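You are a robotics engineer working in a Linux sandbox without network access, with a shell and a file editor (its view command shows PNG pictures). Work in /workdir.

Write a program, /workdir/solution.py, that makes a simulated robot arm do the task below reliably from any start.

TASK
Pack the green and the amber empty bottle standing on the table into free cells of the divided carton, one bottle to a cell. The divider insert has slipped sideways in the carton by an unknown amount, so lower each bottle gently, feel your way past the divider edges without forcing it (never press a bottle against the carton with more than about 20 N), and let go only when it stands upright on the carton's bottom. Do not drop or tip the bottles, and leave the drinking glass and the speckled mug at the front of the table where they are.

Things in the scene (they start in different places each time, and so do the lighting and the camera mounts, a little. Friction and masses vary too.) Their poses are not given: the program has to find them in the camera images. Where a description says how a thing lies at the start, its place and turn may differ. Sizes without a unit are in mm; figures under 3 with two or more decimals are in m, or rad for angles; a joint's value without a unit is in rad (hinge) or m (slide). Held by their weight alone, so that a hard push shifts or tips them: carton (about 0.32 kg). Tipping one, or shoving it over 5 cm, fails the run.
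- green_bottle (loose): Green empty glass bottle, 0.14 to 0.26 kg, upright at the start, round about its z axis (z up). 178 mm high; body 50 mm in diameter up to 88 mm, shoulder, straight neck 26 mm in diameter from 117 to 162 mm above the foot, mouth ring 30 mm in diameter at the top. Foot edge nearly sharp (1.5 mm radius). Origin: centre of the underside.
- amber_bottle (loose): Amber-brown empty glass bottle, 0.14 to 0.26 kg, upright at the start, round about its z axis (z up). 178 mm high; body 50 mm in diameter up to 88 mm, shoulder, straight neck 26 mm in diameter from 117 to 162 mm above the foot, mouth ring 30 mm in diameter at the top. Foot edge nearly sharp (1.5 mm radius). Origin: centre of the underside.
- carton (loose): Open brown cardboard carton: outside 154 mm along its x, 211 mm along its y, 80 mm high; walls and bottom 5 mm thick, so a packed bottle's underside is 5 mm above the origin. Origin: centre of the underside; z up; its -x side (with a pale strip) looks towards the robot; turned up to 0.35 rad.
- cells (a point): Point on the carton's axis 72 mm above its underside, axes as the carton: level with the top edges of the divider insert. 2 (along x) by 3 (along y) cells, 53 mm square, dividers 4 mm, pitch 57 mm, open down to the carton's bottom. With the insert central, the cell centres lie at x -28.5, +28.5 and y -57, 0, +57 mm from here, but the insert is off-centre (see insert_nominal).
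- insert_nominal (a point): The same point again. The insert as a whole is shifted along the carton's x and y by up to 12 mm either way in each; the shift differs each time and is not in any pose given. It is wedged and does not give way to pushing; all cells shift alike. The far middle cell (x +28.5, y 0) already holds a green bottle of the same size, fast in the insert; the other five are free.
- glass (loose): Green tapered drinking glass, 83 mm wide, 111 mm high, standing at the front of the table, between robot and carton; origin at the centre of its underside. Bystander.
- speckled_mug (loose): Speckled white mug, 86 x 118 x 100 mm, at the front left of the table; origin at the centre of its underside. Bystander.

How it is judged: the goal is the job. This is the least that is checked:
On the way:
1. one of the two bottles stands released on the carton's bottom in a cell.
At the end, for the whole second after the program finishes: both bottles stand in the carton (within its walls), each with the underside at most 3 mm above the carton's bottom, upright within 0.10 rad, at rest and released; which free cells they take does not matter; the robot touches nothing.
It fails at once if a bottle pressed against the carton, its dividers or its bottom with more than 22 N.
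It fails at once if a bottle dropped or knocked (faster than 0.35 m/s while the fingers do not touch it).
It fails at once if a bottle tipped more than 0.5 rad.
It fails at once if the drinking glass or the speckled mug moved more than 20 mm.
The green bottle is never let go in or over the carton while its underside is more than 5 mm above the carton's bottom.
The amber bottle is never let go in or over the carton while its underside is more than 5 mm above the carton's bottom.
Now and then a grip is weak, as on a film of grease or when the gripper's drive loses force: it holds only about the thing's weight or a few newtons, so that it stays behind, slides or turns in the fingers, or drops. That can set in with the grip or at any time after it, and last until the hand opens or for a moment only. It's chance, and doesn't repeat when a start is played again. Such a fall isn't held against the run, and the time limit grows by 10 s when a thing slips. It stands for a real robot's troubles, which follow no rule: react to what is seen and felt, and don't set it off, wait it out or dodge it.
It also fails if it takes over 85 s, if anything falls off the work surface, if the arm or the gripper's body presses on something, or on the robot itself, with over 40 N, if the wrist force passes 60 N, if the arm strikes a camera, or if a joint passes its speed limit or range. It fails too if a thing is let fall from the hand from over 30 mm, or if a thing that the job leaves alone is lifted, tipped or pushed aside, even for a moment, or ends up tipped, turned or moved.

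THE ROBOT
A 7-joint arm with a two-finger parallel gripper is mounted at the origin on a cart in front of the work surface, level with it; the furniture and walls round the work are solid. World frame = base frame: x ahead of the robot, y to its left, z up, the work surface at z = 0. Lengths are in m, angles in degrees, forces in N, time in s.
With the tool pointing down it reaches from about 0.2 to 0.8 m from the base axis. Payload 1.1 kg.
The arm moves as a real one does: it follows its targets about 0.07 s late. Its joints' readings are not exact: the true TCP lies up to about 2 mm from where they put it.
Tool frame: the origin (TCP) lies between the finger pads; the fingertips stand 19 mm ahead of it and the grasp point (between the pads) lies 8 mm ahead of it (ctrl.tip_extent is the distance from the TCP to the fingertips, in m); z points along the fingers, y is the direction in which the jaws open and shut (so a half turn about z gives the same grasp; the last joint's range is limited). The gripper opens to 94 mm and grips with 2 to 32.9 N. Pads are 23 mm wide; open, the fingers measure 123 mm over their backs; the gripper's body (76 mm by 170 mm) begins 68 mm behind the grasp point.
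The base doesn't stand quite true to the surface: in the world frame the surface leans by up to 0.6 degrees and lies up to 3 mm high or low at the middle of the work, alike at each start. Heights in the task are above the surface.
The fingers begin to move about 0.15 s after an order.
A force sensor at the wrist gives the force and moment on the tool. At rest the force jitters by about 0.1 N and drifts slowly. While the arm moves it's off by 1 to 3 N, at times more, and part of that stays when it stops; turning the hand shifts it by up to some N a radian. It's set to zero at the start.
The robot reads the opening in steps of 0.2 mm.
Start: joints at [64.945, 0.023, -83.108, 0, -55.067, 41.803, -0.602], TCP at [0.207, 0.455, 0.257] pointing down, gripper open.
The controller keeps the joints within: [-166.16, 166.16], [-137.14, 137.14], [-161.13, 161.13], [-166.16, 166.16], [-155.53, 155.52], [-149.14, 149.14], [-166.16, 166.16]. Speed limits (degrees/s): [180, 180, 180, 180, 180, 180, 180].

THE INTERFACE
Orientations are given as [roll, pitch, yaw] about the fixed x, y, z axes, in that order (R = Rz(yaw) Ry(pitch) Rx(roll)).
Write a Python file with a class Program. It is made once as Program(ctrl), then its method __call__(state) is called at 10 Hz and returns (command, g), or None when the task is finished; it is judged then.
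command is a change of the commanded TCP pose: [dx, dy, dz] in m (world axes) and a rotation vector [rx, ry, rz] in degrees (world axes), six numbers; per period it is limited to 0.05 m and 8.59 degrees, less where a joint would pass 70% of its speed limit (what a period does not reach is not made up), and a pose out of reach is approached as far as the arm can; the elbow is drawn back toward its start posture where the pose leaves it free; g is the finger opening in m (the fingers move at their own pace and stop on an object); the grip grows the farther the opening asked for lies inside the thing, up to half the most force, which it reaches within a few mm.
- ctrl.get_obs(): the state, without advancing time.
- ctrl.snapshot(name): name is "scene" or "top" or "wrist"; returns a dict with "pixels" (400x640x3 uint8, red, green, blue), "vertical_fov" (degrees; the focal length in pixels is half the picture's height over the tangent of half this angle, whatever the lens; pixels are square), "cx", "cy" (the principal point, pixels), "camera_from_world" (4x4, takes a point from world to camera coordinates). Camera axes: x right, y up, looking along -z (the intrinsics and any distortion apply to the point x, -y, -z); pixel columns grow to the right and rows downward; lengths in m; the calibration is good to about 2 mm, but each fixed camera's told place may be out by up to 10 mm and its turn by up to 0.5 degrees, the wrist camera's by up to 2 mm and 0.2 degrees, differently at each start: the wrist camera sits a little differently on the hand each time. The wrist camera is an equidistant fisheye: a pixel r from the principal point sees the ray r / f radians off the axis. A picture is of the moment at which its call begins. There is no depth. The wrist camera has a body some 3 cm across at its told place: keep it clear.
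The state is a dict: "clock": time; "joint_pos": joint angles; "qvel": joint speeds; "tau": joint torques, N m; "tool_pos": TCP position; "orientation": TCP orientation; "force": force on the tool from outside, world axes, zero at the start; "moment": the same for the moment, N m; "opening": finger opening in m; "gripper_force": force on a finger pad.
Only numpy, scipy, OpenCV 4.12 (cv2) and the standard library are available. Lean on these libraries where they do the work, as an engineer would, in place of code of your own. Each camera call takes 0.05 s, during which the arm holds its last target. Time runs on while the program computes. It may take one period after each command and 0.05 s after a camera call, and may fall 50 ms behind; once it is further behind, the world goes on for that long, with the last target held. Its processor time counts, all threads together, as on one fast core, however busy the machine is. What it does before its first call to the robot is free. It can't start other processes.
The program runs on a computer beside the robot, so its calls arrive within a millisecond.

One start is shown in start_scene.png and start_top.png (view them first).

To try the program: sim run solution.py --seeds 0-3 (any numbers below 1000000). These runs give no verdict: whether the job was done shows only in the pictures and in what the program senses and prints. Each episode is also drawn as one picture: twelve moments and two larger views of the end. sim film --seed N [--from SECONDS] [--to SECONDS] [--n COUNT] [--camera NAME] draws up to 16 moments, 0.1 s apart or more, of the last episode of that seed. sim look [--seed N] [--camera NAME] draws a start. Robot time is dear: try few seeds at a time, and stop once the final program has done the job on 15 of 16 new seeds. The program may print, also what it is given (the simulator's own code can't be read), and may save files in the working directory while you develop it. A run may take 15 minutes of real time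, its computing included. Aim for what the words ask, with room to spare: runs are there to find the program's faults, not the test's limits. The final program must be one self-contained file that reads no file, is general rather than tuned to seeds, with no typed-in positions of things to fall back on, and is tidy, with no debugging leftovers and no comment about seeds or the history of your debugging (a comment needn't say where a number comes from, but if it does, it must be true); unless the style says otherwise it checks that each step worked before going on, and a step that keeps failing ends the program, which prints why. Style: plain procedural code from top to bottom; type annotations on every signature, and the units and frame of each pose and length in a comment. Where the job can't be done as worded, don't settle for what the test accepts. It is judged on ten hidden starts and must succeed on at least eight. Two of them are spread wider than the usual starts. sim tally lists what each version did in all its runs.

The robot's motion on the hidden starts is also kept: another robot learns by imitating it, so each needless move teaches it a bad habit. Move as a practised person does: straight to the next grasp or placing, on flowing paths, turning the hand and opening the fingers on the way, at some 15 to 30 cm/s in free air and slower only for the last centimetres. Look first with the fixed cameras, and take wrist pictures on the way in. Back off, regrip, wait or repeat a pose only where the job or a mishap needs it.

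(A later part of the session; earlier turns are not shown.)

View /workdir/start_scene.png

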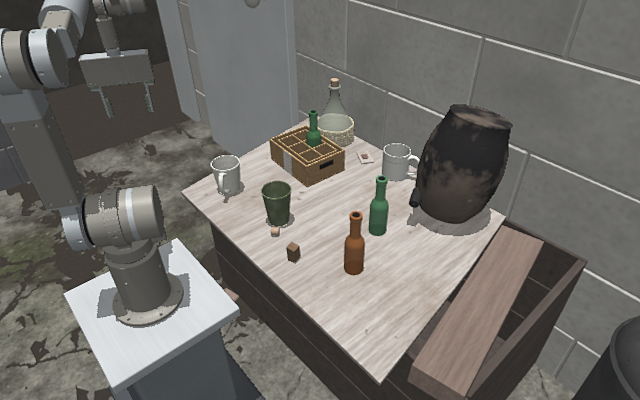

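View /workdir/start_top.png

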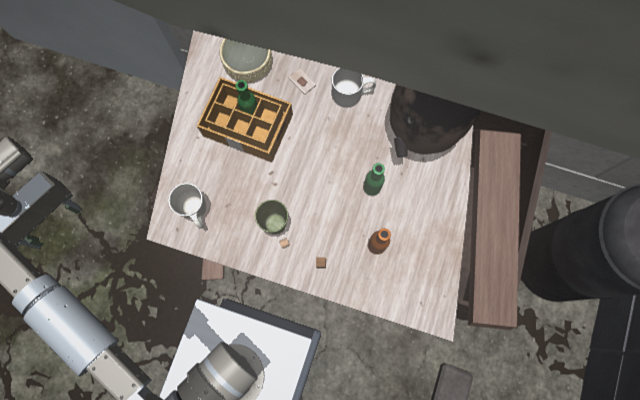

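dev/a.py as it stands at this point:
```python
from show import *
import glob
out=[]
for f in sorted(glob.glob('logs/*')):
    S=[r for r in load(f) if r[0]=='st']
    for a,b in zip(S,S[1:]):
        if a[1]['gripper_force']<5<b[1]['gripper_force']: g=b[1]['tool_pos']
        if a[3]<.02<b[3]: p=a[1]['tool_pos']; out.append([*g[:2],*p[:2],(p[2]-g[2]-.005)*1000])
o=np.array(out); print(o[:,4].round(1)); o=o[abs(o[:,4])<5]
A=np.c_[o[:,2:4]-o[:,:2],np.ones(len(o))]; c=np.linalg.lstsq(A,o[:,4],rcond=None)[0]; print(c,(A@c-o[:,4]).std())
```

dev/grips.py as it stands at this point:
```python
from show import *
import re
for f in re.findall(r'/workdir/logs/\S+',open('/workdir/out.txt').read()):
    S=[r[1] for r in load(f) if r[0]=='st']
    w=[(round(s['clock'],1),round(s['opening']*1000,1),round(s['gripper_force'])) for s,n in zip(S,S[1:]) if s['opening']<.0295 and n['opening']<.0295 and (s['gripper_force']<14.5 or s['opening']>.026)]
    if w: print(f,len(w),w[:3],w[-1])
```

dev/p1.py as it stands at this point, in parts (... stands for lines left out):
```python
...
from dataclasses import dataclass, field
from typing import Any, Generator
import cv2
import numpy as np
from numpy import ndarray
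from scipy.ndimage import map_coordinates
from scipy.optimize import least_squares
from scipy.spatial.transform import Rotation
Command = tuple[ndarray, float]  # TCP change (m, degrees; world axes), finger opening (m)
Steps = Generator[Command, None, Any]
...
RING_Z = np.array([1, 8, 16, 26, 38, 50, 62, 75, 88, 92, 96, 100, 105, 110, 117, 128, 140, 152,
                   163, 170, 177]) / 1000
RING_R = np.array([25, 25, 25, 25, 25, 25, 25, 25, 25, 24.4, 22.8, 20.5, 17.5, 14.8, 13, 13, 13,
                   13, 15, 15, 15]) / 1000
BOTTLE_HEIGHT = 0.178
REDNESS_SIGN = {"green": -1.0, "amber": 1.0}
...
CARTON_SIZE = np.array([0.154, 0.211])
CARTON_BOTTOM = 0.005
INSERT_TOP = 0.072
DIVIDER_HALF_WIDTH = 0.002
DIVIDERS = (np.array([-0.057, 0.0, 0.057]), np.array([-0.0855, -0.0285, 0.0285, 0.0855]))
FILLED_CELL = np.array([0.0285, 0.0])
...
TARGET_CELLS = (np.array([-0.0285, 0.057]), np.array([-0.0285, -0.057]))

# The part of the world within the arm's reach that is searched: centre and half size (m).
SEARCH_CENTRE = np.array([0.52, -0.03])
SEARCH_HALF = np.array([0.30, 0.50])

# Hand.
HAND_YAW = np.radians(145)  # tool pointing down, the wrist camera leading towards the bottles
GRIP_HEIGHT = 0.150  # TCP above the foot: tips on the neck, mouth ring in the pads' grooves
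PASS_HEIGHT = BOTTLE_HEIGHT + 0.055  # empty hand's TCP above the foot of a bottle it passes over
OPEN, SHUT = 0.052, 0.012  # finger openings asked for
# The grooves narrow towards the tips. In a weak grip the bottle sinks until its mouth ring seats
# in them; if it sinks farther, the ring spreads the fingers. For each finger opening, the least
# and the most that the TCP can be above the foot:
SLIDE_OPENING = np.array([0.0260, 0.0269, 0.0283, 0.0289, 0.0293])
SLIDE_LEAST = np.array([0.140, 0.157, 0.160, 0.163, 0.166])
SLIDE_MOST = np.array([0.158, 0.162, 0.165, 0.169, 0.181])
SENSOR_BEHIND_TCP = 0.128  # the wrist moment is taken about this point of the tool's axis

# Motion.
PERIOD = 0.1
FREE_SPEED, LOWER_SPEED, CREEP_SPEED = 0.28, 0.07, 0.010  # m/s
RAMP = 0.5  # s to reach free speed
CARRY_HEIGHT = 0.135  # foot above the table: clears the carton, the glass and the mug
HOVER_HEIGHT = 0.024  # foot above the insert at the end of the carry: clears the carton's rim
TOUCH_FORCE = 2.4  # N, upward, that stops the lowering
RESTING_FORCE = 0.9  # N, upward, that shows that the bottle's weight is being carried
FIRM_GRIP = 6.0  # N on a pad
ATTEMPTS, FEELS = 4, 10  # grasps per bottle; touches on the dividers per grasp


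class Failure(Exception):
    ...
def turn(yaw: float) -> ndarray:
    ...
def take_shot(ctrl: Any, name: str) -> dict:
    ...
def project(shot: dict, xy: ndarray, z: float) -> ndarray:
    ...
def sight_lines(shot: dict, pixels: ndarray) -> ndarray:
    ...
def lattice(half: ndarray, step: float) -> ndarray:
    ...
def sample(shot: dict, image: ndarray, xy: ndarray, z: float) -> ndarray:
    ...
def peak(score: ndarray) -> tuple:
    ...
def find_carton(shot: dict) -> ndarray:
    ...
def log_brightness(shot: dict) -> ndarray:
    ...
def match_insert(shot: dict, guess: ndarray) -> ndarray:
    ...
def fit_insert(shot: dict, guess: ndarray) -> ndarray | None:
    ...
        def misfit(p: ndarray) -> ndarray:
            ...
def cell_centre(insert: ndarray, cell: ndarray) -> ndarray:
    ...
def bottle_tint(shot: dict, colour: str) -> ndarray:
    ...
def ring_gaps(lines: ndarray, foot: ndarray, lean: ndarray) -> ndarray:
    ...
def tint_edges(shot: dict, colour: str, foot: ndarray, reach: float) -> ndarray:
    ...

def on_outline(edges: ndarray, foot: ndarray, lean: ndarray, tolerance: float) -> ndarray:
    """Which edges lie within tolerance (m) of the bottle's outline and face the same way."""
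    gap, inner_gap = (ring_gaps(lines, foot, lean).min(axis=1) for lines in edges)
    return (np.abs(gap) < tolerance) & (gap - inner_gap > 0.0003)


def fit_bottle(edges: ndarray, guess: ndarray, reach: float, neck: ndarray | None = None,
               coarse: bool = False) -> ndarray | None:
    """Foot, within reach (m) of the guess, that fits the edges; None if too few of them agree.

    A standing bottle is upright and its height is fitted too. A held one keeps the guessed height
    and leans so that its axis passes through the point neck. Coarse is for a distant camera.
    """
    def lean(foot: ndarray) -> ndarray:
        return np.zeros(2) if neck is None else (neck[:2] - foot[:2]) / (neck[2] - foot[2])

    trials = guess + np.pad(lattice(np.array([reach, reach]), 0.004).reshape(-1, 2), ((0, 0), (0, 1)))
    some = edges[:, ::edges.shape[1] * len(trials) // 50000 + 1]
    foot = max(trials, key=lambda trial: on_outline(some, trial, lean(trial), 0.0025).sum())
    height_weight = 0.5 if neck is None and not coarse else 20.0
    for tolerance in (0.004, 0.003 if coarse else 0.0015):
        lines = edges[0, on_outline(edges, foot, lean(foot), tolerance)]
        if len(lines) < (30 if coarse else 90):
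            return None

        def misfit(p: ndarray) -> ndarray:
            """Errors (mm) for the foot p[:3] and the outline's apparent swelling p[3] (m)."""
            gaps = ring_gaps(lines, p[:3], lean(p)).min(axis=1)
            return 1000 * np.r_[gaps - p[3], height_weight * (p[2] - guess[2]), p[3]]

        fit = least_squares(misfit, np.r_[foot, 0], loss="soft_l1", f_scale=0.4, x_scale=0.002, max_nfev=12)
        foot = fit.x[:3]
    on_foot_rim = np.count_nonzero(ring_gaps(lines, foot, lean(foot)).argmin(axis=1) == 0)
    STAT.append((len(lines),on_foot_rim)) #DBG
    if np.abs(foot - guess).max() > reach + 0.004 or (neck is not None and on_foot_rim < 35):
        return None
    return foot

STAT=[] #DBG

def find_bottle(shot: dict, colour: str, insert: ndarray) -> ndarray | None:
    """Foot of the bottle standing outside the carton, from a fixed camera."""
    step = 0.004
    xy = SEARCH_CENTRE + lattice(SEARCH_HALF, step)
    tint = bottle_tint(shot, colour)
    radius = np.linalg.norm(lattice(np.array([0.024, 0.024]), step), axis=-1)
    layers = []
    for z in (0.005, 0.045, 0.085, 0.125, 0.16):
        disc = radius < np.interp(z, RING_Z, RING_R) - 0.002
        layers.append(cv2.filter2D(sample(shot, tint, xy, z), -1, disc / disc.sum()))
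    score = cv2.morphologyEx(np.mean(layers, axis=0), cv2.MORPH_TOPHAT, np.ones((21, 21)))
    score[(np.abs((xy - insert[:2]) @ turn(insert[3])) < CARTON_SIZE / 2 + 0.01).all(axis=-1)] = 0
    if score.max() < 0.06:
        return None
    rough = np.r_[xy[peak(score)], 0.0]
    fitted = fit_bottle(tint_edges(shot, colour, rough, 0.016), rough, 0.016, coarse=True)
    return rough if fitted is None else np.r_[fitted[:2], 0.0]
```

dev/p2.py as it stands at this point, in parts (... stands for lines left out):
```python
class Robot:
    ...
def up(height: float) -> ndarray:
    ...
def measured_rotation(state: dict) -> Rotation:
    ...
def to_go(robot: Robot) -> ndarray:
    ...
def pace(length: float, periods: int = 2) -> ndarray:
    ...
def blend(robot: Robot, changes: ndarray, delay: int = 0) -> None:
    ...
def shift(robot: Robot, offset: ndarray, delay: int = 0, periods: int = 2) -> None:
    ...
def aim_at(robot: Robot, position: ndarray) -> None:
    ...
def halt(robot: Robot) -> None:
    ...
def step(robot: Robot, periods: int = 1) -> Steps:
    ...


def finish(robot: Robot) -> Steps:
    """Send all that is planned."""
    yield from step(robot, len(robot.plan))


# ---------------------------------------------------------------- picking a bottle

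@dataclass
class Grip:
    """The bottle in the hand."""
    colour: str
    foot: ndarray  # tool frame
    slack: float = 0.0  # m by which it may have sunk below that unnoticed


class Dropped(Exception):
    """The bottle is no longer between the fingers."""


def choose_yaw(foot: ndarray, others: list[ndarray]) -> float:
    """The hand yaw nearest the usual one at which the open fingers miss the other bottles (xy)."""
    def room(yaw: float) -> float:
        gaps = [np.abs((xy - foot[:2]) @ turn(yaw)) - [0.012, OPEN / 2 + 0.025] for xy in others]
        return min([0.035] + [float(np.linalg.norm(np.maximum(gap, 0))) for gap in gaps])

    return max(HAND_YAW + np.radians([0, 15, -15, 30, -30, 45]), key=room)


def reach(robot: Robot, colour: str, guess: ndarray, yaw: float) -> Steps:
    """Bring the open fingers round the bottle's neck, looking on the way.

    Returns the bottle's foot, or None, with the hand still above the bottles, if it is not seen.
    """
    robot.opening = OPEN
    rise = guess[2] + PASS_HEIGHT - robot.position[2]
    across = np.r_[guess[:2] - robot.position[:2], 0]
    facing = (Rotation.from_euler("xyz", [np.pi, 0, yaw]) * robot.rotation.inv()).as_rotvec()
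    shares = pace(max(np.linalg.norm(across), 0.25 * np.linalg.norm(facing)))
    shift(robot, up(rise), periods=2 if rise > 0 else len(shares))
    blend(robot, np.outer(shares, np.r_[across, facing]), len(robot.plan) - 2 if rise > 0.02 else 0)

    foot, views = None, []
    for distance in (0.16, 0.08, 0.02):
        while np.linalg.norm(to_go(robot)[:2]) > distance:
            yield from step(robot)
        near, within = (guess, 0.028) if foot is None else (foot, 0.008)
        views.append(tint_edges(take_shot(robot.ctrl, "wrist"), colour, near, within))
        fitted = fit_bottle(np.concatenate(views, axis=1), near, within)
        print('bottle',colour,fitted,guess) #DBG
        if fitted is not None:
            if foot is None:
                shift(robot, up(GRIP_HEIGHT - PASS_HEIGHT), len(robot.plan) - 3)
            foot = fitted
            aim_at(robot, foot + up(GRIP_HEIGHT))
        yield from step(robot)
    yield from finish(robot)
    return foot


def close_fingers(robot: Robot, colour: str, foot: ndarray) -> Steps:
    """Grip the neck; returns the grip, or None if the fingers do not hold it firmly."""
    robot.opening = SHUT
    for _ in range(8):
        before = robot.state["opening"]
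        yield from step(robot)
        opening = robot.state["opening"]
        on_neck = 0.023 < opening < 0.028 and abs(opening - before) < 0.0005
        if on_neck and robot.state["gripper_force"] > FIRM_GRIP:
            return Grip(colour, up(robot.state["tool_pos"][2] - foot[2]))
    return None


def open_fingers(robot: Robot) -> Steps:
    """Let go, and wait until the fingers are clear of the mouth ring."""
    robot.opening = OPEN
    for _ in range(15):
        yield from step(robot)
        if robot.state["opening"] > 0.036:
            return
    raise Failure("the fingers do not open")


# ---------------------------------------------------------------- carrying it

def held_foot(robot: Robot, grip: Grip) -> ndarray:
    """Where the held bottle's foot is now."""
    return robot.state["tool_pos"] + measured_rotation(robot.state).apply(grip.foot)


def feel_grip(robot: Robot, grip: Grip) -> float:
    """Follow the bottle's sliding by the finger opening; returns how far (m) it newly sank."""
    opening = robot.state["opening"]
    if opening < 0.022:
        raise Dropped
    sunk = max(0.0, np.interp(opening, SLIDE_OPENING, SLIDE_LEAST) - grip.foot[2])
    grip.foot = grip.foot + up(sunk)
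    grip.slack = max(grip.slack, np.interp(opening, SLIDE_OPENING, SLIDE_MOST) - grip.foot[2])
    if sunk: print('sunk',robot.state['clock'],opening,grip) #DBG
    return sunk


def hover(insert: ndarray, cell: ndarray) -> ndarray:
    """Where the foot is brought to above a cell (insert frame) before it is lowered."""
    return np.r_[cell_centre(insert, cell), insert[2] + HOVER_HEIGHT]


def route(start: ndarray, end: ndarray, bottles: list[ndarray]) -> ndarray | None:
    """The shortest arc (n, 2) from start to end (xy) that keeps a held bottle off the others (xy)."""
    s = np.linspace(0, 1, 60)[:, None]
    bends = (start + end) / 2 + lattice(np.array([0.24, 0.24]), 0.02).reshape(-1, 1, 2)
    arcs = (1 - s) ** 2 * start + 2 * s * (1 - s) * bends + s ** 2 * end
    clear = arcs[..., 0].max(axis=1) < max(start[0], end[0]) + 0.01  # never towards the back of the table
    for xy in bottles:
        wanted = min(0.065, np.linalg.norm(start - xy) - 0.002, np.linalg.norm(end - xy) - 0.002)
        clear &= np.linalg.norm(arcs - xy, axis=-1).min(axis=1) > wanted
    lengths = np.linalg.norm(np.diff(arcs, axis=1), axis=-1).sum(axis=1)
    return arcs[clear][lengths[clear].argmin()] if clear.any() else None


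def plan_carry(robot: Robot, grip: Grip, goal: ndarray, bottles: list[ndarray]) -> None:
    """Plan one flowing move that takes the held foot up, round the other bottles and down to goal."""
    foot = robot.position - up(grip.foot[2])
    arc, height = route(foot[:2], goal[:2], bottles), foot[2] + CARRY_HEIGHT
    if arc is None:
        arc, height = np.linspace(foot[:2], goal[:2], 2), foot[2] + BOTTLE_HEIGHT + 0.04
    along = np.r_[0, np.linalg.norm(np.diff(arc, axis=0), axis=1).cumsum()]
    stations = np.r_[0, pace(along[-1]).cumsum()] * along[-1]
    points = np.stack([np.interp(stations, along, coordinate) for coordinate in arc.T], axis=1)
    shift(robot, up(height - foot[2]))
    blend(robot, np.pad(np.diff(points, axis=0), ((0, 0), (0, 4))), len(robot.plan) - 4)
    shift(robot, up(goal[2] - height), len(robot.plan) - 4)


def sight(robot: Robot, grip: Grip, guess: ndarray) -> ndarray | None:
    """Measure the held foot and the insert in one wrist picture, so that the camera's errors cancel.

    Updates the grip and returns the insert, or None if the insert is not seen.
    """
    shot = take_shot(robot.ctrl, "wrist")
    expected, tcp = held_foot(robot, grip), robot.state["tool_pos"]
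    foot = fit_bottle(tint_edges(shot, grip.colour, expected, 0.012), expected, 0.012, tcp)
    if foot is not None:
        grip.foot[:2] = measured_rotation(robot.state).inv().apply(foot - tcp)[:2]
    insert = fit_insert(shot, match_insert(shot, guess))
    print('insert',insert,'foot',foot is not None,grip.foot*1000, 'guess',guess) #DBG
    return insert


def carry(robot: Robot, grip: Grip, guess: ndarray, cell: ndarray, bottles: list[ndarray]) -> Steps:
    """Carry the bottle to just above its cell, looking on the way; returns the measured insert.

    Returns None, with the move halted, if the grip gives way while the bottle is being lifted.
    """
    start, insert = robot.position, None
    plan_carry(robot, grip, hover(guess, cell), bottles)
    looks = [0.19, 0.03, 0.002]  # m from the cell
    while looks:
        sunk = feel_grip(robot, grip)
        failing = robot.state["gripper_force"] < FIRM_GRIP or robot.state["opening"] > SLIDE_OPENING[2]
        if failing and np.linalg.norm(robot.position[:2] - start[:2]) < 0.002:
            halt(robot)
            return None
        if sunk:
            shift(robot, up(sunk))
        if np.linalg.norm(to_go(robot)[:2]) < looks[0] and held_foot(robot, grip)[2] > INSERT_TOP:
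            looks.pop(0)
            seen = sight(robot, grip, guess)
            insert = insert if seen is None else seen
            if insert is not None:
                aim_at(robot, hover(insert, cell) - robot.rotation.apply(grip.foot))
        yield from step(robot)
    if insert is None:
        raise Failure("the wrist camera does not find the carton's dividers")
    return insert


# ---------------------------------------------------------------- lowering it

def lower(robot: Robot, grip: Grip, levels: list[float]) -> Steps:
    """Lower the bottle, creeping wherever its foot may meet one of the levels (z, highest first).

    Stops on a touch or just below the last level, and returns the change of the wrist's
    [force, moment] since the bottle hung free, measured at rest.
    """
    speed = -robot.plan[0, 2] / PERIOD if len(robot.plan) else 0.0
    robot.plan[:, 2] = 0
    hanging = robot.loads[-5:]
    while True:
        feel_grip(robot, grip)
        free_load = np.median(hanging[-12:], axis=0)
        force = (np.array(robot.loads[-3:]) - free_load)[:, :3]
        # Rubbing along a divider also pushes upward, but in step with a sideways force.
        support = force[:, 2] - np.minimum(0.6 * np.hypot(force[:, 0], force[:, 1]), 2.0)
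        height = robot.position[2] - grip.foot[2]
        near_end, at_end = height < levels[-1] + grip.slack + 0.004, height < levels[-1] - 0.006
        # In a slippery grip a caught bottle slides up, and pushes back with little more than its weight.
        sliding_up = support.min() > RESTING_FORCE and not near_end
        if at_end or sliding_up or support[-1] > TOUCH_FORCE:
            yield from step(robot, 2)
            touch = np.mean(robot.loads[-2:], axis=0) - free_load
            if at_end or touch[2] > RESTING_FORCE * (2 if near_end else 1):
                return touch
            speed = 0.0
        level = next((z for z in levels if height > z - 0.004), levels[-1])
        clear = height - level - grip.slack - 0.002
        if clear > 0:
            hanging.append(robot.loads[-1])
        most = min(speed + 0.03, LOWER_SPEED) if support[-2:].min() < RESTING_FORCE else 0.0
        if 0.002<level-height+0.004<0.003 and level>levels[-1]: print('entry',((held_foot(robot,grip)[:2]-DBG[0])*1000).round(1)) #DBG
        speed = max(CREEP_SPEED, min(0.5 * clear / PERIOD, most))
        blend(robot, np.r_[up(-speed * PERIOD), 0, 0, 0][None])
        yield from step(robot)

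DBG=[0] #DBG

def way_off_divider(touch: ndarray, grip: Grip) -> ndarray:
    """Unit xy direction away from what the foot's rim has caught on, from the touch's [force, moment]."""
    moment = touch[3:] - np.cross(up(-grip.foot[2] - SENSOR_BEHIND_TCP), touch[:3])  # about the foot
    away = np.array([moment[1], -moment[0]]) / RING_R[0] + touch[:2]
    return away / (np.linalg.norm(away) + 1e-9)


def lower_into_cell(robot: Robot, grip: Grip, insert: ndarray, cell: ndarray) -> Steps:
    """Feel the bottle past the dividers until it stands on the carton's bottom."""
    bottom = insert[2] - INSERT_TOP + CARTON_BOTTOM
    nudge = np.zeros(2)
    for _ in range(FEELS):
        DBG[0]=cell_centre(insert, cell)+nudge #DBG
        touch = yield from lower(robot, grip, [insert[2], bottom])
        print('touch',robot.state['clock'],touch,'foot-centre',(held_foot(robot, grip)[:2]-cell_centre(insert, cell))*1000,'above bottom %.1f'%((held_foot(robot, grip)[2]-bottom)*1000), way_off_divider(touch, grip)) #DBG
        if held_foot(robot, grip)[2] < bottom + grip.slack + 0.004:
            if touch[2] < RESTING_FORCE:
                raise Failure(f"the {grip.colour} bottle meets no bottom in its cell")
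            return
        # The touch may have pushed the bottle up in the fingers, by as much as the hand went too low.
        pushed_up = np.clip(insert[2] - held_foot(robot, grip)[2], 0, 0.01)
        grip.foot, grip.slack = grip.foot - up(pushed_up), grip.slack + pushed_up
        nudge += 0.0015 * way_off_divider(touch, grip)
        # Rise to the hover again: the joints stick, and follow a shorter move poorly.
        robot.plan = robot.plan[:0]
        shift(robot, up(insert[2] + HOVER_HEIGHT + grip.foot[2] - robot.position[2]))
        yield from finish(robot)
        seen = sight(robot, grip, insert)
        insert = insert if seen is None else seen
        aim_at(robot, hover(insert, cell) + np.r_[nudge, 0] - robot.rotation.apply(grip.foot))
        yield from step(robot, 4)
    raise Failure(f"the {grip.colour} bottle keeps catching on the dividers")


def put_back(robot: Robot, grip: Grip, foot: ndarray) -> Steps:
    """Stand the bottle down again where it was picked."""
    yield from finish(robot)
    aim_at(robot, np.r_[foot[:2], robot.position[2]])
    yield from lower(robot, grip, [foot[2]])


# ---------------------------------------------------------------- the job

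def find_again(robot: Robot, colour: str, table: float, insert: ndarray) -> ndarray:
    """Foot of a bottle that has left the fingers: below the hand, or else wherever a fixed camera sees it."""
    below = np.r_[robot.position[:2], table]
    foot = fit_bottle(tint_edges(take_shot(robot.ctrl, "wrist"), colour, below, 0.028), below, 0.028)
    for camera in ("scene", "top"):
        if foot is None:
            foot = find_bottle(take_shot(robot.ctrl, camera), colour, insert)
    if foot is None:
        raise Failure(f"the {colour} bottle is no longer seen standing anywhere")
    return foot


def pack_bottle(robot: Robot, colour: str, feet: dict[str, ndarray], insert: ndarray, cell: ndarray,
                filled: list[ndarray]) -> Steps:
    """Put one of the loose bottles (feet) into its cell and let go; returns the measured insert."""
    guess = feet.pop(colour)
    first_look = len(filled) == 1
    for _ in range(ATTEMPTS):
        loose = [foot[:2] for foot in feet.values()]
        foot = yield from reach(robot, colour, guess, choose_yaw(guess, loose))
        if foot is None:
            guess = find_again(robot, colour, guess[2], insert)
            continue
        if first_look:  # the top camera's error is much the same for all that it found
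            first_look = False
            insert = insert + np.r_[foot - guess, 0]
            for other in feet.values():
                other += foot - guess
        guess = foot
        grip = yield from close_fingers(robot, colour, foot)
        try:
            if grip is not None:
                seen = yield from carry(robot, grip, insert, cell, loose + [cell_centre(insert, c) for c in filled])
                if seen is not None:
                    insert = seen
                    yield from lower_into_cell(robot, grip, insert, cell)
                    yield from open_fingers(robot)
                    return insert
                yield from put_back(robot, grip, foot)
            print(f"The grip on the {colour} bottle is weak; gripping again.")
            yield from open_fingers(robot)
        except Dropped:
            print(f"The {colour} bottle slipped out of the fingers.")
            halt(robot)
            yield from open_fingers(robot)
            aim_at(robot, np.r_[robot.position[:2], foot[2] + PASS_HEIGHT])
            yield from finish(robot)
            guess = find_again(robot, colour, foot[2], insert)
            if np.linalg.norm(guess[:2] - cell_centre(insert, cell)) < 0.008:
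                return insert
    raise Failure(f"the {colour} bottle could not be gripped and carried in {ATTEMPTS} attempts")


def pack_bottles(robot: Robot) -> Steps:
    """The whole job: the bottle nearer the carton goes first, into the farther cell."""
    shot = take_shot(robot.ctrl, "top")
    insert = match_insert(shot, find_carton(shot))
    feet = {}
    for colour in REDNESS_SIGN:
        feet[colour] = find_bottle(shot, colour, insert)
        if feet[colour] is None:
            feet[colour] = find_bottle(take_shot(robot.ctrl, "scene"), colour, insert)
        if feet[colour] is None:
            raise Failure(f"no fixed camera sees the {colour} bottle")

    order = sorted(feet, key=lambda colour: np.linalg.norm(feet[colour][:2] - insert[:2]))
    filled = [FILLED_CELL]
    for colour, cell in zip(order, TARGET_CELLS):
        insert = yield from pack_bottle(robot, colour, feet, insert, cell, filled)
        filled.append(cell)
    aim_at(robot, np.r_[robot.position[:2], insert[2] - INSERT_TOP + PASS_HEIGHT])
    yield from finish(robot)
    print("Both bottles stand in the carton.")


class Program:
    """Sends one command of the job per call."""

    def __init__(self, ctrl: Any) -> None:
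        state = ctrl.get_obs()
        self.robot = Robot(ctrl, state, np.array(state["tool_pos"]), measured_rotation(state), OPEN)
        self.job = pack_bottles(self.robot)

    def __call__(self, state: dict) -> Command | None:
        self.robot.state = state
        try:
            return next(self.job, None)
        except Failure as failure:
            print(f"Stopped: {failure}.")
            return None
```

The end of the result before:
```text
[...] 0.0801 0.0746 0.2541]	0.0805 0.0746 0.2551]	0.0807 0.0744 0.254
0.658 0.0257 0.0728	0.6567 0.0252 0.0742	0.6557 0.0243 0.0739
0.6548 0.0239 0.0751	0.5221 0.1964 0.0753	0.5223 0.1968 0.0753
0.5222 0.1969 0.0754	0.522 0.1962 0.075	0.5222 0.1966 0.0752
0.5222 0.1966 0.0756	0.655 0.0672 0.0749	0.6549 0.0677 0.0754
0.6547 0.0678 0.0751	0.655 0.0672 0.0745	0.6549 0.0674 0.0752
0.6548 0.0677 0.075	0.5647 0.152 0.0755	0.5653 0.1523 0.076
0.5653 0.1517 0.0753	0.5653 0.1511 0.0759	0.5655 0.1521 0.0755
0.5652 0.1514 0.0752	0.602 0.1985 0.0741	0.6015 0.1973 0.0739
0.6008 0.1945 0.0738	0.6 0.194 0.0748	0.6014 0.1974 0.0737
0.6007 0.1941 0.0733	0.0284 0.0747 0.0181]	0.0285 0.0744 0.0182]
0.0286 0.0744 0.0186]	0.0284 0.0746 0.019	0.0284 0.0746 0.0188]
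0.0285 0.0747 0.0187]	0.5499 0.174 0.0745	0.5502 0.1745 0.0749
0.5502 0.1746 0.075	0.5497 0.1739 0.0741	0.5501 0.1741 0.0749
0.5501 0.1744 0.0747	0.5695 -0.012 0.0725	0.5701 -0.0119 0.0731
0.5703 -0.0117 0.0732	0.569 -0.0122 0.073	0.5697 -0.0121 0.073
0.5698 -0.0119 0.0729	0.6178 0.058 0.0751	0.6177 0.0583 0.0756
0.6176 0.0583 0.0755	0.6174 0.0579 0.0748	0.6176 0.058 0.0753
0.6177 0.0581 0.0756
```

```bash
cd /workdir; python3 - <<'E'
s=open('dev/p1.py').read()
def rep(a,b):
    global s
    assert a in s,a
    s=s.replace(a,b)
i=s.index('GRIP_HEIGHT = 0.150'); j=s.index('SENSOR_BEHIND')
s=s[:i]+'''GRIP_HEIGHT = 0.150  # TCP above the foot: tips on the neck, mouth ring in the pads' grooves
PASS_HEIGHT = BOTTLE_HEIGHT + 0.055  # empty hand's TCP above the table when it passes over bottles
OPEN, SHUT = 0.052, 0.012  # finger openings asked for
# The grooves narrow towards the tips. In a weak grip the bottle sinks until its mouth ring seats
# in them; if it sinks farther, the ring spreads the fingers. Finger openings, and the most that
# the foot can then be below the TCP:
SINK_OPENING = np.array([0.0261, 0.0269, 0.0283, 0.0289, 0.0293])
SINK_DEPTH = np.array([0.158, 0.162, 0.165, 0.169, 0.181])
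'''+s[j:]
rep("0.28, 0.07, 0.010","0.28, 0.07, 0.012")
rep("HOVER_HEIGHT = 0.024  # foot above the insert at the end of the carry: clears the carton's rim","HOVER_HEIGHT = 0.014  # lowest possible foot above the insert after the carry: clears the carton's rim")
i=s.index('def fit_bottle'); j=s.index('def find_bottle')
s=s[:i]+'''def fit_bottle(shot: dict, colour: str, guess: ndarray, reach: float, neck: ndarray | None = None,
               slack: float = 0.0) -> ndarray | None:
    """Foot of the bottle whose outline is seen within reach (m) of the guess; None if there is none.

    The foot lies at the guessed height or up to slack (m) lower. The bottle is upright, unless the
    point neck is given through which its axis passes.
    """
    def lean(foot: ndarray) -> ndarray:
        return np.zeros(2) if neck is None else (neck[:2] - foot[:2]) / (neck[2] - foot[2])

    edges = tint_edges(shot, colour, guess, reach)
    trials = guess + np.pad(lattice(np.array([reach, reach]), 0.004).reshape(-1, 2), ((0, 0), (0, 1)))
    some = edges[:, ::edges.shape[1] * len(trials) // 50000 + 1]
    foot = max(trials, key=lambda trial: on_outline(some, trial, lean(trial), 0.0025).sum())
    bounds = ([-np.inf, -np.inf, guess[2] - slack - 0.0002, -np.inf], [np.inf, np.inf, guess[2] + 0.0002, np.inf])
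    fine, fewest = (0.0015, 80) if shot["fisheye"] else (0.003, 30)  # the fixed cameras are far away
    for tolerance in (0.004, fine):
        lines = edges[0, on_outline(edges, foot, lean(foot), tolerance)]
        if len(lines) < fewest:
            return None

        def misfit(p: ndarray) -> ndarray:
            """Errors (mm) for the foot p[:3] and the outline's apparent swelling p[3] (m)."""
            return 1000 * np.r_[ring_gaps(lines, p[:3], lean(p)).min(axis=1) - p[3], p[3]]

        foot = least_squares(misfit, np.r_[foot, 0], bounds=bounds, method="dogbox", loss="soft_l1",
                             f_scale=0.4, x_scale=0.002, max_nfev=12).x[:3]
    on_foot_rim = np.count_nonzero(ring_gaps(lines, foot, lean(foot)).argmin(axis=1) == 0)
    STAT.append((len(lines),on_foot_rim)) #DBG
    if np.abs(foot - guess)[:2].max() > reach + 0.004 or (neck is not None and on_foot_rim < 35):
        return None
    return foot

STAT=[] #DBG

'''+s[j:]
rep('''    rough = np.r_[xy[peak(score)], 0.0]
    fitted = fit_bottle(tint_edges(shot, colour, rough, 0.016), rough, 0.016, coarse=True)
    return rough if fitted is None else np.r_[fitted[:2], 0.0]
''','''    fitted = fit_bottle(shot, colour, np.r_[xy[peak(score)], 0.0], 0.016)
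    return xy[peak(score)] if fitted is None else fitted[:2]
''')
rep('"""Foot of the bottle standing outside','"""Place (xy) of the bottle standing outside')
open('dev/p1.py','w').write(s)

s=open('dev/p2.py').read()
s=s[:s.index('# ---------------------------------------------------------------- picking')]+'''# ---------------------------------------------------------------- picking a bottle

@dataclass
class Scene:
    """What is known of the things on the table."""
    insert: ndarray
    loose: dict[str, ndarray]  # xy of the bottles not yet packed, by colour
    filled: list[ndarray]  # centres of the cells that hold a bottle, insert frame
    bottle_seen: bool = False  # by the wrist camera
    insert_seen: bool = False  # by the wrist camera


@dataclass
class Grip:
    """The bottle in the hand."""
    colour: str
    foot: ndarray  # tool frame; the bottle may have sunk unnoticed, so z is the least it can be
    deepest: float  # the most that z can be (m)


class Dropped(Exception):
    """The bottle is no longer between the fingers."""


def table_height(scene: Scene) -> float:
    """z of the table's surface."""
    return scene.insert[2] - INSERT_TOP


def other_bottles(scene: Scene, colour: str) -> list[ndarray]:
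    """xy of every bottle but the loose one of this colour."""
    loose = [xy for other, xy in scene.loose.items() if other != colour]
    return loose + [cell_centre(scene.insert, cell) for cell in scene.filled]


def sight_insert(scene: Scene, shot: dict) -> None:
    """Update the insert from a wrist shot, if it shows there."""
    insert = fit_insert(shot, match_insert(shot, scene.insert))
    print('insert',insert,scene.insert) #DBG
    if insert is not None:
        scene.insert, scene.insert_seen = insert, True


def sight_standing(scene: Scene, shot: dict, colour: str, within: float) -> bool:
    """Update a loose bottle's place, by at most within (m), from a wrist shot; returns if it shows there."""
    foot = fit_bottle(shot, colour, np.r_[scene.loose[colour], table_height(scene)], within)
    print('bottle',colour,foot,scene.loose[colour]) #DBG
    if foot is None:
        return False
    if not scene.bottle_seen:  # the top camera's error is much the same for all that it found
        error = foot[:2] - scene.loose[colour]
        scene.loose = {other: xy + error for other, xy in scene.loose.items()}
        if not scene.insert_seen:
            scene.insert = scene.insert + np.r_[error, 0, 0]
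    scene.loose[colour], scene.bottle_seen = foot[:2], True
    return True


def choose_yaw(scene: Scene, colour: str) -> float:
    """The hand yaw nearest the usual one at which the open fingers miss the other bottles."""
    def room(yaw: float) -> float:
        offsets = (np.array(other_bottles(scene, colour)) - scene.loose[colour]) @ turn(yaw)  # hand's axes
        gaps = np.maximum(np.abs(offsets) - [0.012, OPEN / 2 + 0.025], 0)
        return min(0.035, np.linalg.norm(gaps, axis=1).min())

    return max(HAND_YAW + np.radians([0, 15, -15, 30, -30, 45]), key=room)


def reach_neck(robot: Robot, scene: Scene, colour: str) -> Steps:
    """Bring the open fingers round the bottle's neck, looking on the way.

    Returns False, with the hand still above the bottles, if the bottle is not seen.
    """
    robot.opening = OPEN
    rise = table_height(scene) + PASS_HEIGHT - robot.position[2]
    across = np.r_[scene.loose[colour] - robot.position[:2], 0]
    facing = Rotation.from_euler("xyz", [np.pi, 0, choose_yaw(scene, colour)])
    swing = (facing * robot.rotation.inv()).as_rotvec()
    shares = pace(max(np.linalg.norm(across), 0.25 * np.linalg.norm(swing)))
    shift(robot, up(rise), periods=2 if rise > 0 else len(shares))
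    blend(robot, np.outer(shares, np.r_[across, swing]), len(robot.plan) - 2 if rise > 0.02 else 0)

    seen = False
    for distance in (0.13, 0.04, 0.001):  # pictures taken at speed may be blurred: the last one counts
        while np.linalg.norm(to_go(robot)[:2]) > distance:
            yield from step(robot)
        shot = take_shot(robot.ctrl, "wrist")
        if sight_standing(scene, shot, colour, 0.012 if seen else 0.028) and not seen:
            seen = True
            shift(robot, up(GRIP_HEIGHT - PASS_HEIGHT), len(robot.plan) - 2)
        if not scene.insert_seen:
            sight_insert(scene, shot)
        if seen:
            aim_at(robot, np.r_[scene.loose[colour], table_height(scene) + GRIP_HEIGHT])
        yield from step(robot)
    yield from finish(robot)
    return seen


def close_fingers(robot: Robot, scene: Scene, colour: str) -> Steps:
    """Grip the neck; returns the grip, or None unless it is firm, with the mouth ring in the grooves."""
    robot.opening = SHUT
    for _ in range(8):
        before = robot.state["opening"]
        yield from step(robot)
        opening = robot.state["opening"]
        on_neck = 0.023 < opening < SINK_OPENING[0] and abs(opening - before) < 0.0005
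        if on_neck and robot.state["gripper_force"] > FIRM_GRIP:
            return Grip(colour, np.array([0, 0, robot.state["tool_pos"][2] - table_height(scene)]), SINK_DEPTH[0])
    return None


def open_fingers(robot: Robot) -> Steps:
    """Let go, and wait until the fingers are clear of the mouth ring."""
    robot.opening = OPEN
    for _ in range(15):
        yield from step(robot)
        if robot.state["opening"] > 0.036:
            return
    raise Failure("the fingers do not open")


# ---------------------------------------------------------------- carrying it

def held_foot(robot: Robot, grip: Grip) -> ndarray:
    """Where the held bottle's foot is now, if it has not sunk."""
    return robot.state["tool_pos"] + measured_rotation(robot.state).apply(grip.foot)


def slack_of(grip: Grip) -> float:
    """How far (m) the held bottle may have sunk."""
    return max(0.002, grip.deepest - grip.foot[2])


def feel_grip(robot: Robot, grip: Grip) -> float:
    """Follow the bottle's sliding by the finger opening; returns how far (m) it may newly have sunk."""
    if robot.state["opening"] < 0.022:
        raise Dropped
    sunk = max(0.0, np.interp(robot.state["opening"], SINK_OPENING, SINK_DEPTH) - grip.deepest)
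    grip.deepest += sunk
    if sunk: print('sunk',robot.state['clock'],grip) #DBG
    return sunk


def sight_held(robot: Robot, scene: Scene, grip: Grip) -> None:
    """Measure the held foot and the insert in one wrist picture, so that the camera's errors cancel."""
    shot = take_shot(robot.ctrl, "wrist")
    table = table_height(scene)
    sight_insert(scene, shot)
    grip.foot[2] -= table_height(scene) - table  # the foot stood on the table when it was gripped
    tcp = robot.state["tool_pos"]
    foot = fit_bottle(shot, grip.colour, held_foot(robot, grip), 0.012, tcp, slack_of(grip))
    if foot is not None:
        grip.foot[:2] = measured_rotation(robot.state).inv().apply(foot - tcp)[:2]
    print('  foot',foot is not None and measured_rotation(robot.state).inv().apply(foot - tcp)*1000,grip.foot[2]*1000) #DBG


def hover(robot: Robot, scene: Scene, grip: Grip, cell: ndarray) -> ndarray:
    """The TCP position that holds the foot just above a cell (insert frame)."""
    xy = cell_centre(scene.insert, cell) - robot.rotation.apply(grip.foot)[:2]
    return np.r_[xy, scene.insert[2] + HOVER_HEIGHT + grip.deepest]


def route(start: ndarray, end: ndarray, bottles: list[ndarray]) -> ndarray | None:
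    """The shortest arc (n, 2) from start to end (xy) that keeps a held bottle off the others (xy)."""
    s = np.linspace(0, 1, 60)[:, None]
    bends = (start + end) / 2 + lattice(np.array([0.24, 0.24]), 0.02).reshape(-1, 1, 2)
    arcs = (1 - s) ** 2 * start + 2 * s * (1 - s) * bends + s ** 2 * end
    clear = arcs[..., 0].max(axis=1) < max(start[0], end[0]) + 0.01  # never towards the back of the table
    for xy in bottles:
        wanted = min(0.065, np.linalg.norm(start - xy) - 0.002, np.linalg.norm(end - xy) - 0.002)
        clear &= np.linalg.norm(arcs - xy, axis=-1).min(axis=1) > wanted
    lengths = np.linalg.norm(np.diff(arcs, axis=1), axis=-1).sum(axis=1)
    return arcs[clear][lengths[clear].argmin()] if clear.any() else None


def plan_carry(robot: Robot, goal: ndarray, bottles: list[ndarray]) -> None:
    """Plan one flowing move of the TCP: up, round the other bottles (xy) or else over them, down to goal."""
    start = robot.position
    arc, lift = route(start[:2], goal[:2], bottles), CARRY_HEIGHT
    if arc is None:
        arc, lift = np.array([start[:2], goal[:2]]), BOTTLE_HEIGHT + 0.04
    along = np.r_[0, np.linalg.norm(np.diff(arc, axis=0), axis=1).cumsum()]
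    stations = np.r_[0, pace(along[-1]).cumsum()] * along[-1]
    points = np.stack([np.interp(stations, along, coordinate) for coordinate in arc.T], axis=1)
    shift(robot, up(lift))
    blend(robot, np.pad(np.diff(points, axis=0), ((0, 0), (0, 4))), len(robot.plan) - 4)
    shift(robot, up(goal[2] - start[2] - lift), len(robot.plan) - 3)


def carry(robot: Robot, scene: Scene, grip: Grip, cell: ndarray) -> Steps:
    """Carry the bottle to just above its cell, looking on the way.

    Returns False, with the move halted, if the grip gives way while the bottle is being lifted.
    """
    start = robot.position
    plan_carry(robot, hover(robot, scene, grip, cell), other_bottles(scene, grip.colour))
    for distance in (0.19, 0.04, 0.008):
        while np.linalg.norm(to_go(robot)) > distance or held_foot(robot, grip)[2] < scene.insert[2]:
            sunk = feel_grip(robot, grip)
            failing = robot.state["gripper_force"] < FIRM_GRIP or robot.state["opening"] > SINK_OPENING[2]
            if failing and np.linalg.norm(robot.position[:2] - start[:2]) < 0.002:
                halt(robot)
                return False
            if sunk:
                shift(robot, up(sunk))
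            yield from step(robot)
        sight_held(robot, scene, grip)
        aim_at(robot, hover(robot, scene, grip, cell))
        yield from step(robot)
    if not scene.insert_seen:
        raise Failure("the wrist camera does not find the carton's dividers")
    return True


# ---------------------------------------------------------------- lowering it

def lower(robot: Robot, grip: Grip, levels: list[float]) -> Steps:
    """Lower the bottle, creeping wherever its foot may meet one of the levels (z, highest first).

    Stops on a touch or just below the last level, and returns the change of the wrist's
    [force, moment] since the bottle hung free, measured at rest.
    """
    robot.plan[:, 2] = 0
    speed, hanging = 0.0, robot.loads[-5:]
    while True:
        feel_grip(robot, grip)
        free_load = np.median(hanging[-12:], axis=0)
        force = (np.array(robot.loads[-3:]) - free_load)[:, :3]
        # Rubbing along a divider also pushes upward, but in step with a sideways force.
        support = force[:, 2] - np.minimum(0.6 * np.hypot(force[:, 0], force[:, 1]), 2.0)
        height = robot.position[2] - grip.foot[2]
        near_end, at_end = height < levels[-1] + slack_of(grip) + 0.004, height < levels[-1] - 0.006
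        # In a slippery grip a caught bottle slides up, and pushes back with little more than its weight.
        sliding_up = support.min() > RESTING_FORCE and not near_end
        if at_end or sliding_up or support[-1] > TOUCH_FORCE:
            yield from step(robot, 2)
            touch = np.mean(robot.loads[-2:], axis=0) - free_load
            if at_end or touch[2] > RESTING_FORCE * (2 if near_end else 1):
                return touch
            speed = 0.0
        level = next((z for z in levels if height > z - 0.004), levels[-1])
        clear = height - level - slack_of(grip) - 0.001
        if clear > 0:
            hanging.append(robot.loads[-1])
        most = min(speed + 0.03, LOWER_SPEED) if support[-2:].min() < RESTING_FORCE else 0.0
        if 0<height-level<0.0012 and level>levels[-1]: print('entry',((held_foot(robot,grip)[:2]-DBG[0])*1000).round(1)) #DBG
        speed = max(CREEP_SPEED, min(0.5 * clear / PERIOD, most))
        blend(robot, np.r_[up(-speed * PERIOD), 0, 0, 0][None])
        yield from step(robot)

DBG=[0] #DBG

def way_off_divider(touch: ndarray, grip: Grip) -> ndarray:
    """Unit xy direction away from what the foot's rim has caught on, from the touch's [force, moment]."""
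    moment = touch[3:] - np.cross(up(-grip.foot[2] - SENSOR_BEHIND_TCP), touch[:3])  # about the foot
    away = np.array([moment[1], -moment[0]]) / RING_R[0] + touch[:2]
    return away / (np.linalg.norm(away) + 1e-9)


def lower_into_cell(robot: Robot, scene: Scene, grip: Grip, cell: ndarray) -> Steps:
    """Feel the bottle past the dividers until it stands on the carton's bottom."""
    nudge = np.zeros(3)
    for _ in range(FEELS):
        top, bottom = scene.insert[2], table_height(scene) + CARTON_BOTTOM
        DBG[0]=cell_centre(scene.insert, cell)+nudge[:2] #DBG
        touch = yield from lower(robot, grip, [top, bottom])
        height = held_foot(robot, grip)[2]
        print('touch %.1f'%robot.state['clock'],touch[:3].round(1),'above bottom %.1f'%((height-bottom)*1000), way_off_divider(touch, grip).round(1)) #DBG
        if height < bottom + slack_of(grip) + 0.004:
            if touch[2] < RESTING_FORCE:
                raise Failure(f"the {grip.colour} bottle meets no bottom in its cell")
            return
        grip.foot[2] -= np.clip(top - height, 0, 0.004)  # it may have been pushed up in the fingers
        nudge[:2] += 0.0015 * way_off_divider(touch, grip)
        # Rise to the hover again: the joints stick, and follow a shorter move poorly.
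        shift(robot, up(hover(robot, scene, grip, cell)[2] - robot.position[2]))
        yield from finish(robot)
        yield from step(robot)
        sight_held(robot, scene, grip)
        aim_at(robot, hover(robot, scene, grip, cell) + nudge)
        yield from step(robot, 3)
    raise Failure(f"the {grip.colour} bottle keeps catching on the dividers")


# ---------------------------------------------------------------- the job

def find_again(robot: Robot, scene: Scene, colour: str) -> ndarray:
    """Place (xy) of a bottle that is lost: below the hand, or else wherever a fixed camera sees it."""
    below = np.r_[robot.position[:2], table_height(scene)]
    foot = fit_bottle(take_shot(robot.ctrl, "wrist"), colour, below, 0.028)
    if foot is not None:
        return foot[:2]
    for camera in ("scene", "top"):
        place = find_bottle(take_shot(robot.ctrl, camera), colour, scene.insert)
        if place is not None:
            return place
    raise Failure(f"the {colour} bottle is no longer seen standing anywhere")


def withdraw(robot: Robot, scene: Scene) -> Steps:
    """Raise the open hand until it is clear of the bottles."""
    rise = table_height(scene) + PASS_HEIGHT - robot.position[2] - to_go(robot)[2]
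    shift(robot, up(max(rise, 0.0)))
    yield from finish(robot)


def pack_bottle(robot: Robot, scene: Scene, colour: str, cell: ndarray) -> Steps:
    """Stand a loose bottle in the cell (insert frame) and let go; grip again after a mishap."""
    for _ in range(ATTEMPTS):
        if not (yield from reach_neck(robot, scene, colour)):
            scene.loose[colour] = find_again(robot, scene, colour)
            continue
        grip = yield from close_fingers(robot, scene, colour)
        try:
            if grip is not None:
                if (yield from carry(robot, scene, grip, cell)):
                    yield from lower_into_cell(robot, scene, grip, cell)
                    yield from open_fingers(robot)
                    return
                yield from finish(robot)
                yield from lower(robot, grip, [table_height(scene)])
            print(f"The grip on the {colour} bottle is poor; gripping again.")
            yield from open_fingers(robot)
        except Dropped:
            print(f"The {colour} bottle slipped out of the fingers.")
            halt(robot)
            yield from open_fingers(robot)
            yield from withdraw(robot, scene)
            scene.loose[colour] = find_again(robot, scene, colour)
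            if np.linalg.norm(scene.loose[colour] - cell_centre(scene.insert, cell)) < 0.008:
                return
    raise Failure(f"the {colour} bottle could not be gripped and carried in {ATTEMPTS} attempts")


def survey(ctrl: Any) -> Scene:
    """Find the carton and both bottles with the fixed cameras."""
    shot = take_shot(ctrl, "top")
    scene = Scene(match_insert(shot, find_carton(shot)), {}, [FILLED_CELL])
    for colour in REDNESS_SIGN:
        place = find_bottle(shot, colour, scene.insert)
        if place is None:
            place = find_bottle(take_shot(ctrl, "scene"), colour, scene.insert)
        if place is None:
            raise Failure(f"no fixed camera sees the {colour} bottle")
        scene.loose[colour] = place
    return scene


def pack_bottles(robot: Robot) -> Steps:
    """The whole job: the bottle nearer the carton goes first, into the farther cell."""
    scene = survey(robot.ctrl)
    order = sorted(scene.loose, key=lambda colour: np.linalg.norm(scene.loose[colour] - scene.insert[:2]))
    for colour, cell in zip(order, TARGET_CELLS):
        yield from pack_bottle(robot, scene, colour, cell)
        del scene.loose[colour]
        scene.filled.append(cell)
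    yield from withdraw(robot, scene)
    print("Both bottles stand in the carton.")


'''+s[s.index('class Program'):]
open('dev/p2.py','w').write(s)
E
cat dev/p1.py dev/p2.py dev/wrap.py > dev/run.py; sim run dev/run.py --seeds 15,19,2,6 >out.txt; grep -v -e drawn -e printed out.txt | sed 's/(forces.*limit)//' | cut -c1-170; python3 dev/grips.py
```

```text
seed 15: ran (23.55 s, 0.2 s of it while the program computed)
  peaks : {'wrist_N': 6.66, 'joint_speed': 0.24}
    /workdir/logs/19150146169_2270.pkl
    bottle green [ 0.4314 -0.0616 -0.0002] [ 0.4309 -0.0518]
    insert None [ 0.6522  0.0162  0.072  -0.32  ]
    bottle green [ 0.4325 -0.0584  0.0002] [ 0.4314 -0.0616]
    insert None [ 0.6522  0.0162  0.072  -0.32  ]
    bottle green [ 0.4324 -0.0557  0.0002] [ 0.4325 -0.0584]
    insert [ 0.655   0.0224  0.0753 -0.3187] [ 0.6522  0.0162  0.072  -0.32  ]
    insert [ 0.6572  0.0244  0.0748 -0.3185] [ 0.655   0.0224  0.0753 -0.3187]
      foot [  1.5939   1.0967 151.6586] 151.11181431999427
    insert [ 0.6557  0.0245  0.074  -0.3181] [ 0.6572  0.0244  0.0748 -0.3185]
      foot [  1.8819   1.0794 153.6281] 151.94701175117413
    insert [ 0.6542  0.0238  0.0733 -0.3171] [ 0.6557  0.0245  0.074  -0.3181]
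      foot [  1.849    0.8879 153.3251] 152.6281071832369
    entry [0.2 0.4]
    touch 9.9 [-1.4 -0.7  4.8] above bottom 0.0 [-1.  -0.2]
    bottle amber [ 0.4686 -0.3905  0.0011] [ 0.4688 -0.3934]
    bottle amber None [ 0.4686 -0.3905]
    bottle amber [ 0.4705 -0.3867  0.0011] [ 0.4686 -0.3905]
    insert [ 0.6545  0.0234  0.0754 -0.3159] [ 0.6542  0.0238  0.0733 -0.3171]
      foot [  1.7089   1.1039 149.8811] 148.37287183711632
    insert [ 0.6548  0.0245  0.0749 -0.3177] [ 0.6545  0.0234  0.0754 -0.3159]
      foot False 148.88079788450375
    insert [ 0.6543  0.0237  0.0739 -0.3168] [ 0.6548  0.0245  0.0749 -0.3177]
      foot False 149.9189377898719
    entry [0.4 0.7]
    touch 21.1 [-1.7 -1.3  6. ] above bottom 1.2 [-0.6 -0.8]
    Both bottles stand in the carton.
seed 19: ran (25.24 s, 0.19 s of it while the program computed)
  peaks : {'wrist_N': 6.78, 'joint_speed': 0.22}
    /workdir/logs/19150146297_2273.pkl
    bottle green [ 0.4735 -0.1217 -0.0002] [ 0.4791 -0.1066]
    insert None [ 0.5969  0.1898  0.072  -0.295 ]
    bottle green [ 0.4741 -0.1208  0.0002] [ 0.4735 -0.1217]
    insert None [ 0.5969  0.1898  0.072  -0.295 ]
    bottle green [ 0.4741 -0.1178 -0.0001] [ 0.4741 -0.1208]
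    insert [ 0.6007  0.1921  0.0736 -0.3078] [ 0.5969  0.1898  0.072  -0.295 ]
    insert [ 0.6004  0.1935  0.0743 -0.3091] [ 0.6007  0.1921  0.0736 -0.3078]
      foot [  0.8793   1.0581 149.6448] 149.84628931955436
    insert [ 0.6007  0.1947  0.074  -0.3092] [ 0.6004  0.1935  0.0743 -0.3091]
      foot [  0.9471   0.9034 149.9328] 150.13345444640774
    insert [ 0.5997  0.1939  0.0736 -0.3097] [ 0.6007  0.1947  0.074  -0.3092]
      foot [  0.9828   0.8179 150.3467] 150.5470154207008
    entry [0.4 0. ]
    touch 10.9 [-1.3 -0.8  7. ] above bottom 0.7 [-1.  -0.1]
    bottle amber [ 0.4158 -0.3804  0.0018] [ 0.4174 -0.3807]
    bottle amber None [ 0.4158 -0.3804]
    bottle amber [ 0.4172 -0.3773  0.0014] [ 0.4158 -0.3804]
    insert [ 0.6004  0.1935  0.0737 -0.3086] [ 0.5997  0.1939  0.0736 -0.3097]
      foot [  1.3866   2.8669 150.347 ] 150.34790227359434
    insert [ 0.6004  0.1942  0.0742 -0.3079] [ 0.6004  0.1935  0.0737 -0.3086]
      foot [  0.9716   2.874  149.7098] 149.9090313397157
    insert [ 0.5999  0.1935  0.0734 -0.3072] [ 0.6004  0.1942  0.0742 -0.3079]
      foot [  1.1971   2.7007 150.5087] 150.70930080679773
    entry [0.2 0.9]
    touch 22.8 [-1.4 -0.   7. ] above bottom 5.3 [-0.5  0.8]
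    Both bottles stand in the carton.
seed 2: ran (24.84 s, 0.19 s of it while the program computed)
  peaks : {'wrist_N': 7.39, 'joint_speed': 0.21}
    /workdir/logs/19150146723_2276.pkl
    bottle amber [ 0.5633 -0.1301 -0.0002] [ 0.574  -0.1259]
    insert [ 0.6251  0.0614  0.0737 -0.2868] [ 0.6241  0.0613  0.072  -0.28  ]
    bottle amber [ 0.5632 -0.128   0.0015] [ 0.5633 -0.1301]
    bottle amber [ 0.5632 -0.1271  0.0015] [ 0.5632 -0.128 ]
    insert [ 0.6245  0.0637  0.0737 -0.2847] [ 0.6251  0.0614  0.0737 -0.2868]
      foot [  1.3563   0.7843 150.3216] 150.52800353341382
    insert [ 0.6246  0.0635  0.0739 -0.2846] [ 0.6245  0.0637  0.0737 -0.2847]
      foot [  1.3405   0.6426 150.1293] 150.32957324492784
    insert [ 0.6243  0.0634  0.0737 -0.2847] [ 0.6246  0.0635  0.0739 -0.2846]
      foot [  1.4996   0.5425 150.2615] 150.46210731647525
    entry [0.4 0.1]
    touch 10.7 [-1.9 -0.3  6.7] above bottom 0.7 [-0.9  0.4]
    bottle green [ 0.3542 -0.4228  0.0015] [ 0.3523 -0.4257]
    bottle green [ 0.3542 -0.4226  0.0015] [ 0.3542 -0.4228]
    bottle green [ 0.3545 -0.4219  0.0015] [ 0.3542 -0.4226]
    insert [ 0.6247  0.0631  0.0735 -0.2841] [ 0.6243  0.0634  0.0737 -0.2847]
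      foot [  0.2678   0.4307 150.9467] 150.75754135125302
    insert [ 0.6245  0.0633  0.0732 -0.2848] [ 0.6247  0.0631  0.0735 -0.2841]
      foot [  0.4218   0.3945 151.7889] 151.02613015444078
    insert [ 0.6244  0.0632  0.0731 -0.2836] [ 0.6245  0.0633  0.0732 -0.2848]
      foot [  0.4161   0.3314 151.6611] 151.1038718665785
    entry [0.5 0.4]
    touch 22.4 [-1.4 -0.2  6.1] above bottom 1.4 [-1.   0.2]
    Both bottles stand in the carton.
seed 6: ran (23.54 s, 0.19 s of it while the program computed)
  peaks : {'wrist_N': 6.81, 'joint_speed': 0.25}
    /workdir/logs/19150146316_2275.pkl
    bottle green [ 0.4115 -0.1108  0.0002] [ 0.4109 -0.1109]
    insert [ 0.595   0.1794  0.0773 -0.086 ] [ 0.5942  0.1776  0.072  -0.08  ]
    bottle green [ 0.4115 -0.1087  0.0051] [ 0.4115 -0.1108]
    bottle green [ 0.4116 -0.1087  0.0051] [ 0.4115 -0.1087]
    insert [ 0.5957  0.1797  0.0763 -0.0846] [ 0.595   0.1794  0.0773 -0.086 ]
      foot [  0.5039  -0.0736 151.5465] 151.74736007174303
    insert [ 0.5958  0.1803  0.0756 -0.0849] [ 0.5957  0.1797  0.0763 -0.0846]
      foot [  0.8174  -0.278  152.5127] 152.5233310095515
    insert [ 0.5958  0.1803  0.0755 -0.0846] [ 0.5958  0.1803  0.0756 -0.0849]
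      foot [  0.9058  -0.2826 152.5486] 152.6163468954329
    entry [ 0.7 -0.2]
    touch 10.4 [-1.1 -0.5  4.8] above bottom 0.8 [-1.   0.1]
    bottle amber [ 0.5084 -0.1977  0.0033] [ 0.5092 -0.2002]
    bottle amber [ 0.5082 -0.1975  0.0033] [ 0.5084 -0.1977]
    bottle amber [ 0.5079 -0.1974  0.0033] [ 0.5082 -0.1975]
    insert [ 0.5951  0.1792  0.0763 -0.0838] [ 0.5958  0.1803  0.0755 -0.0846]
      foot [ -0.0265   0.6836 150.1035] 149.6143277420004
    insert [ 0.5957  0.18    0.0759 -0.0842] [ 0.5951  0.1792  0.0763 -0.0838]
      foot [ -0.1213   0.7627 150.1187] 150.08137913604824
    insert [ 0.5957  0.18    0.076  -0.0843] [ 0.5957  0.18    0.0759 -0.0842]
      foot [  0.1838   0.6658 150.6152] 149.9197763100217
    entry [ 0.5 -0.1]
    touch 21.1 [-1.3 -0.7  5.1] above bottom 1.0 [-0.9 -0.4]
    Both bottles stand in the carton.
4 run
```

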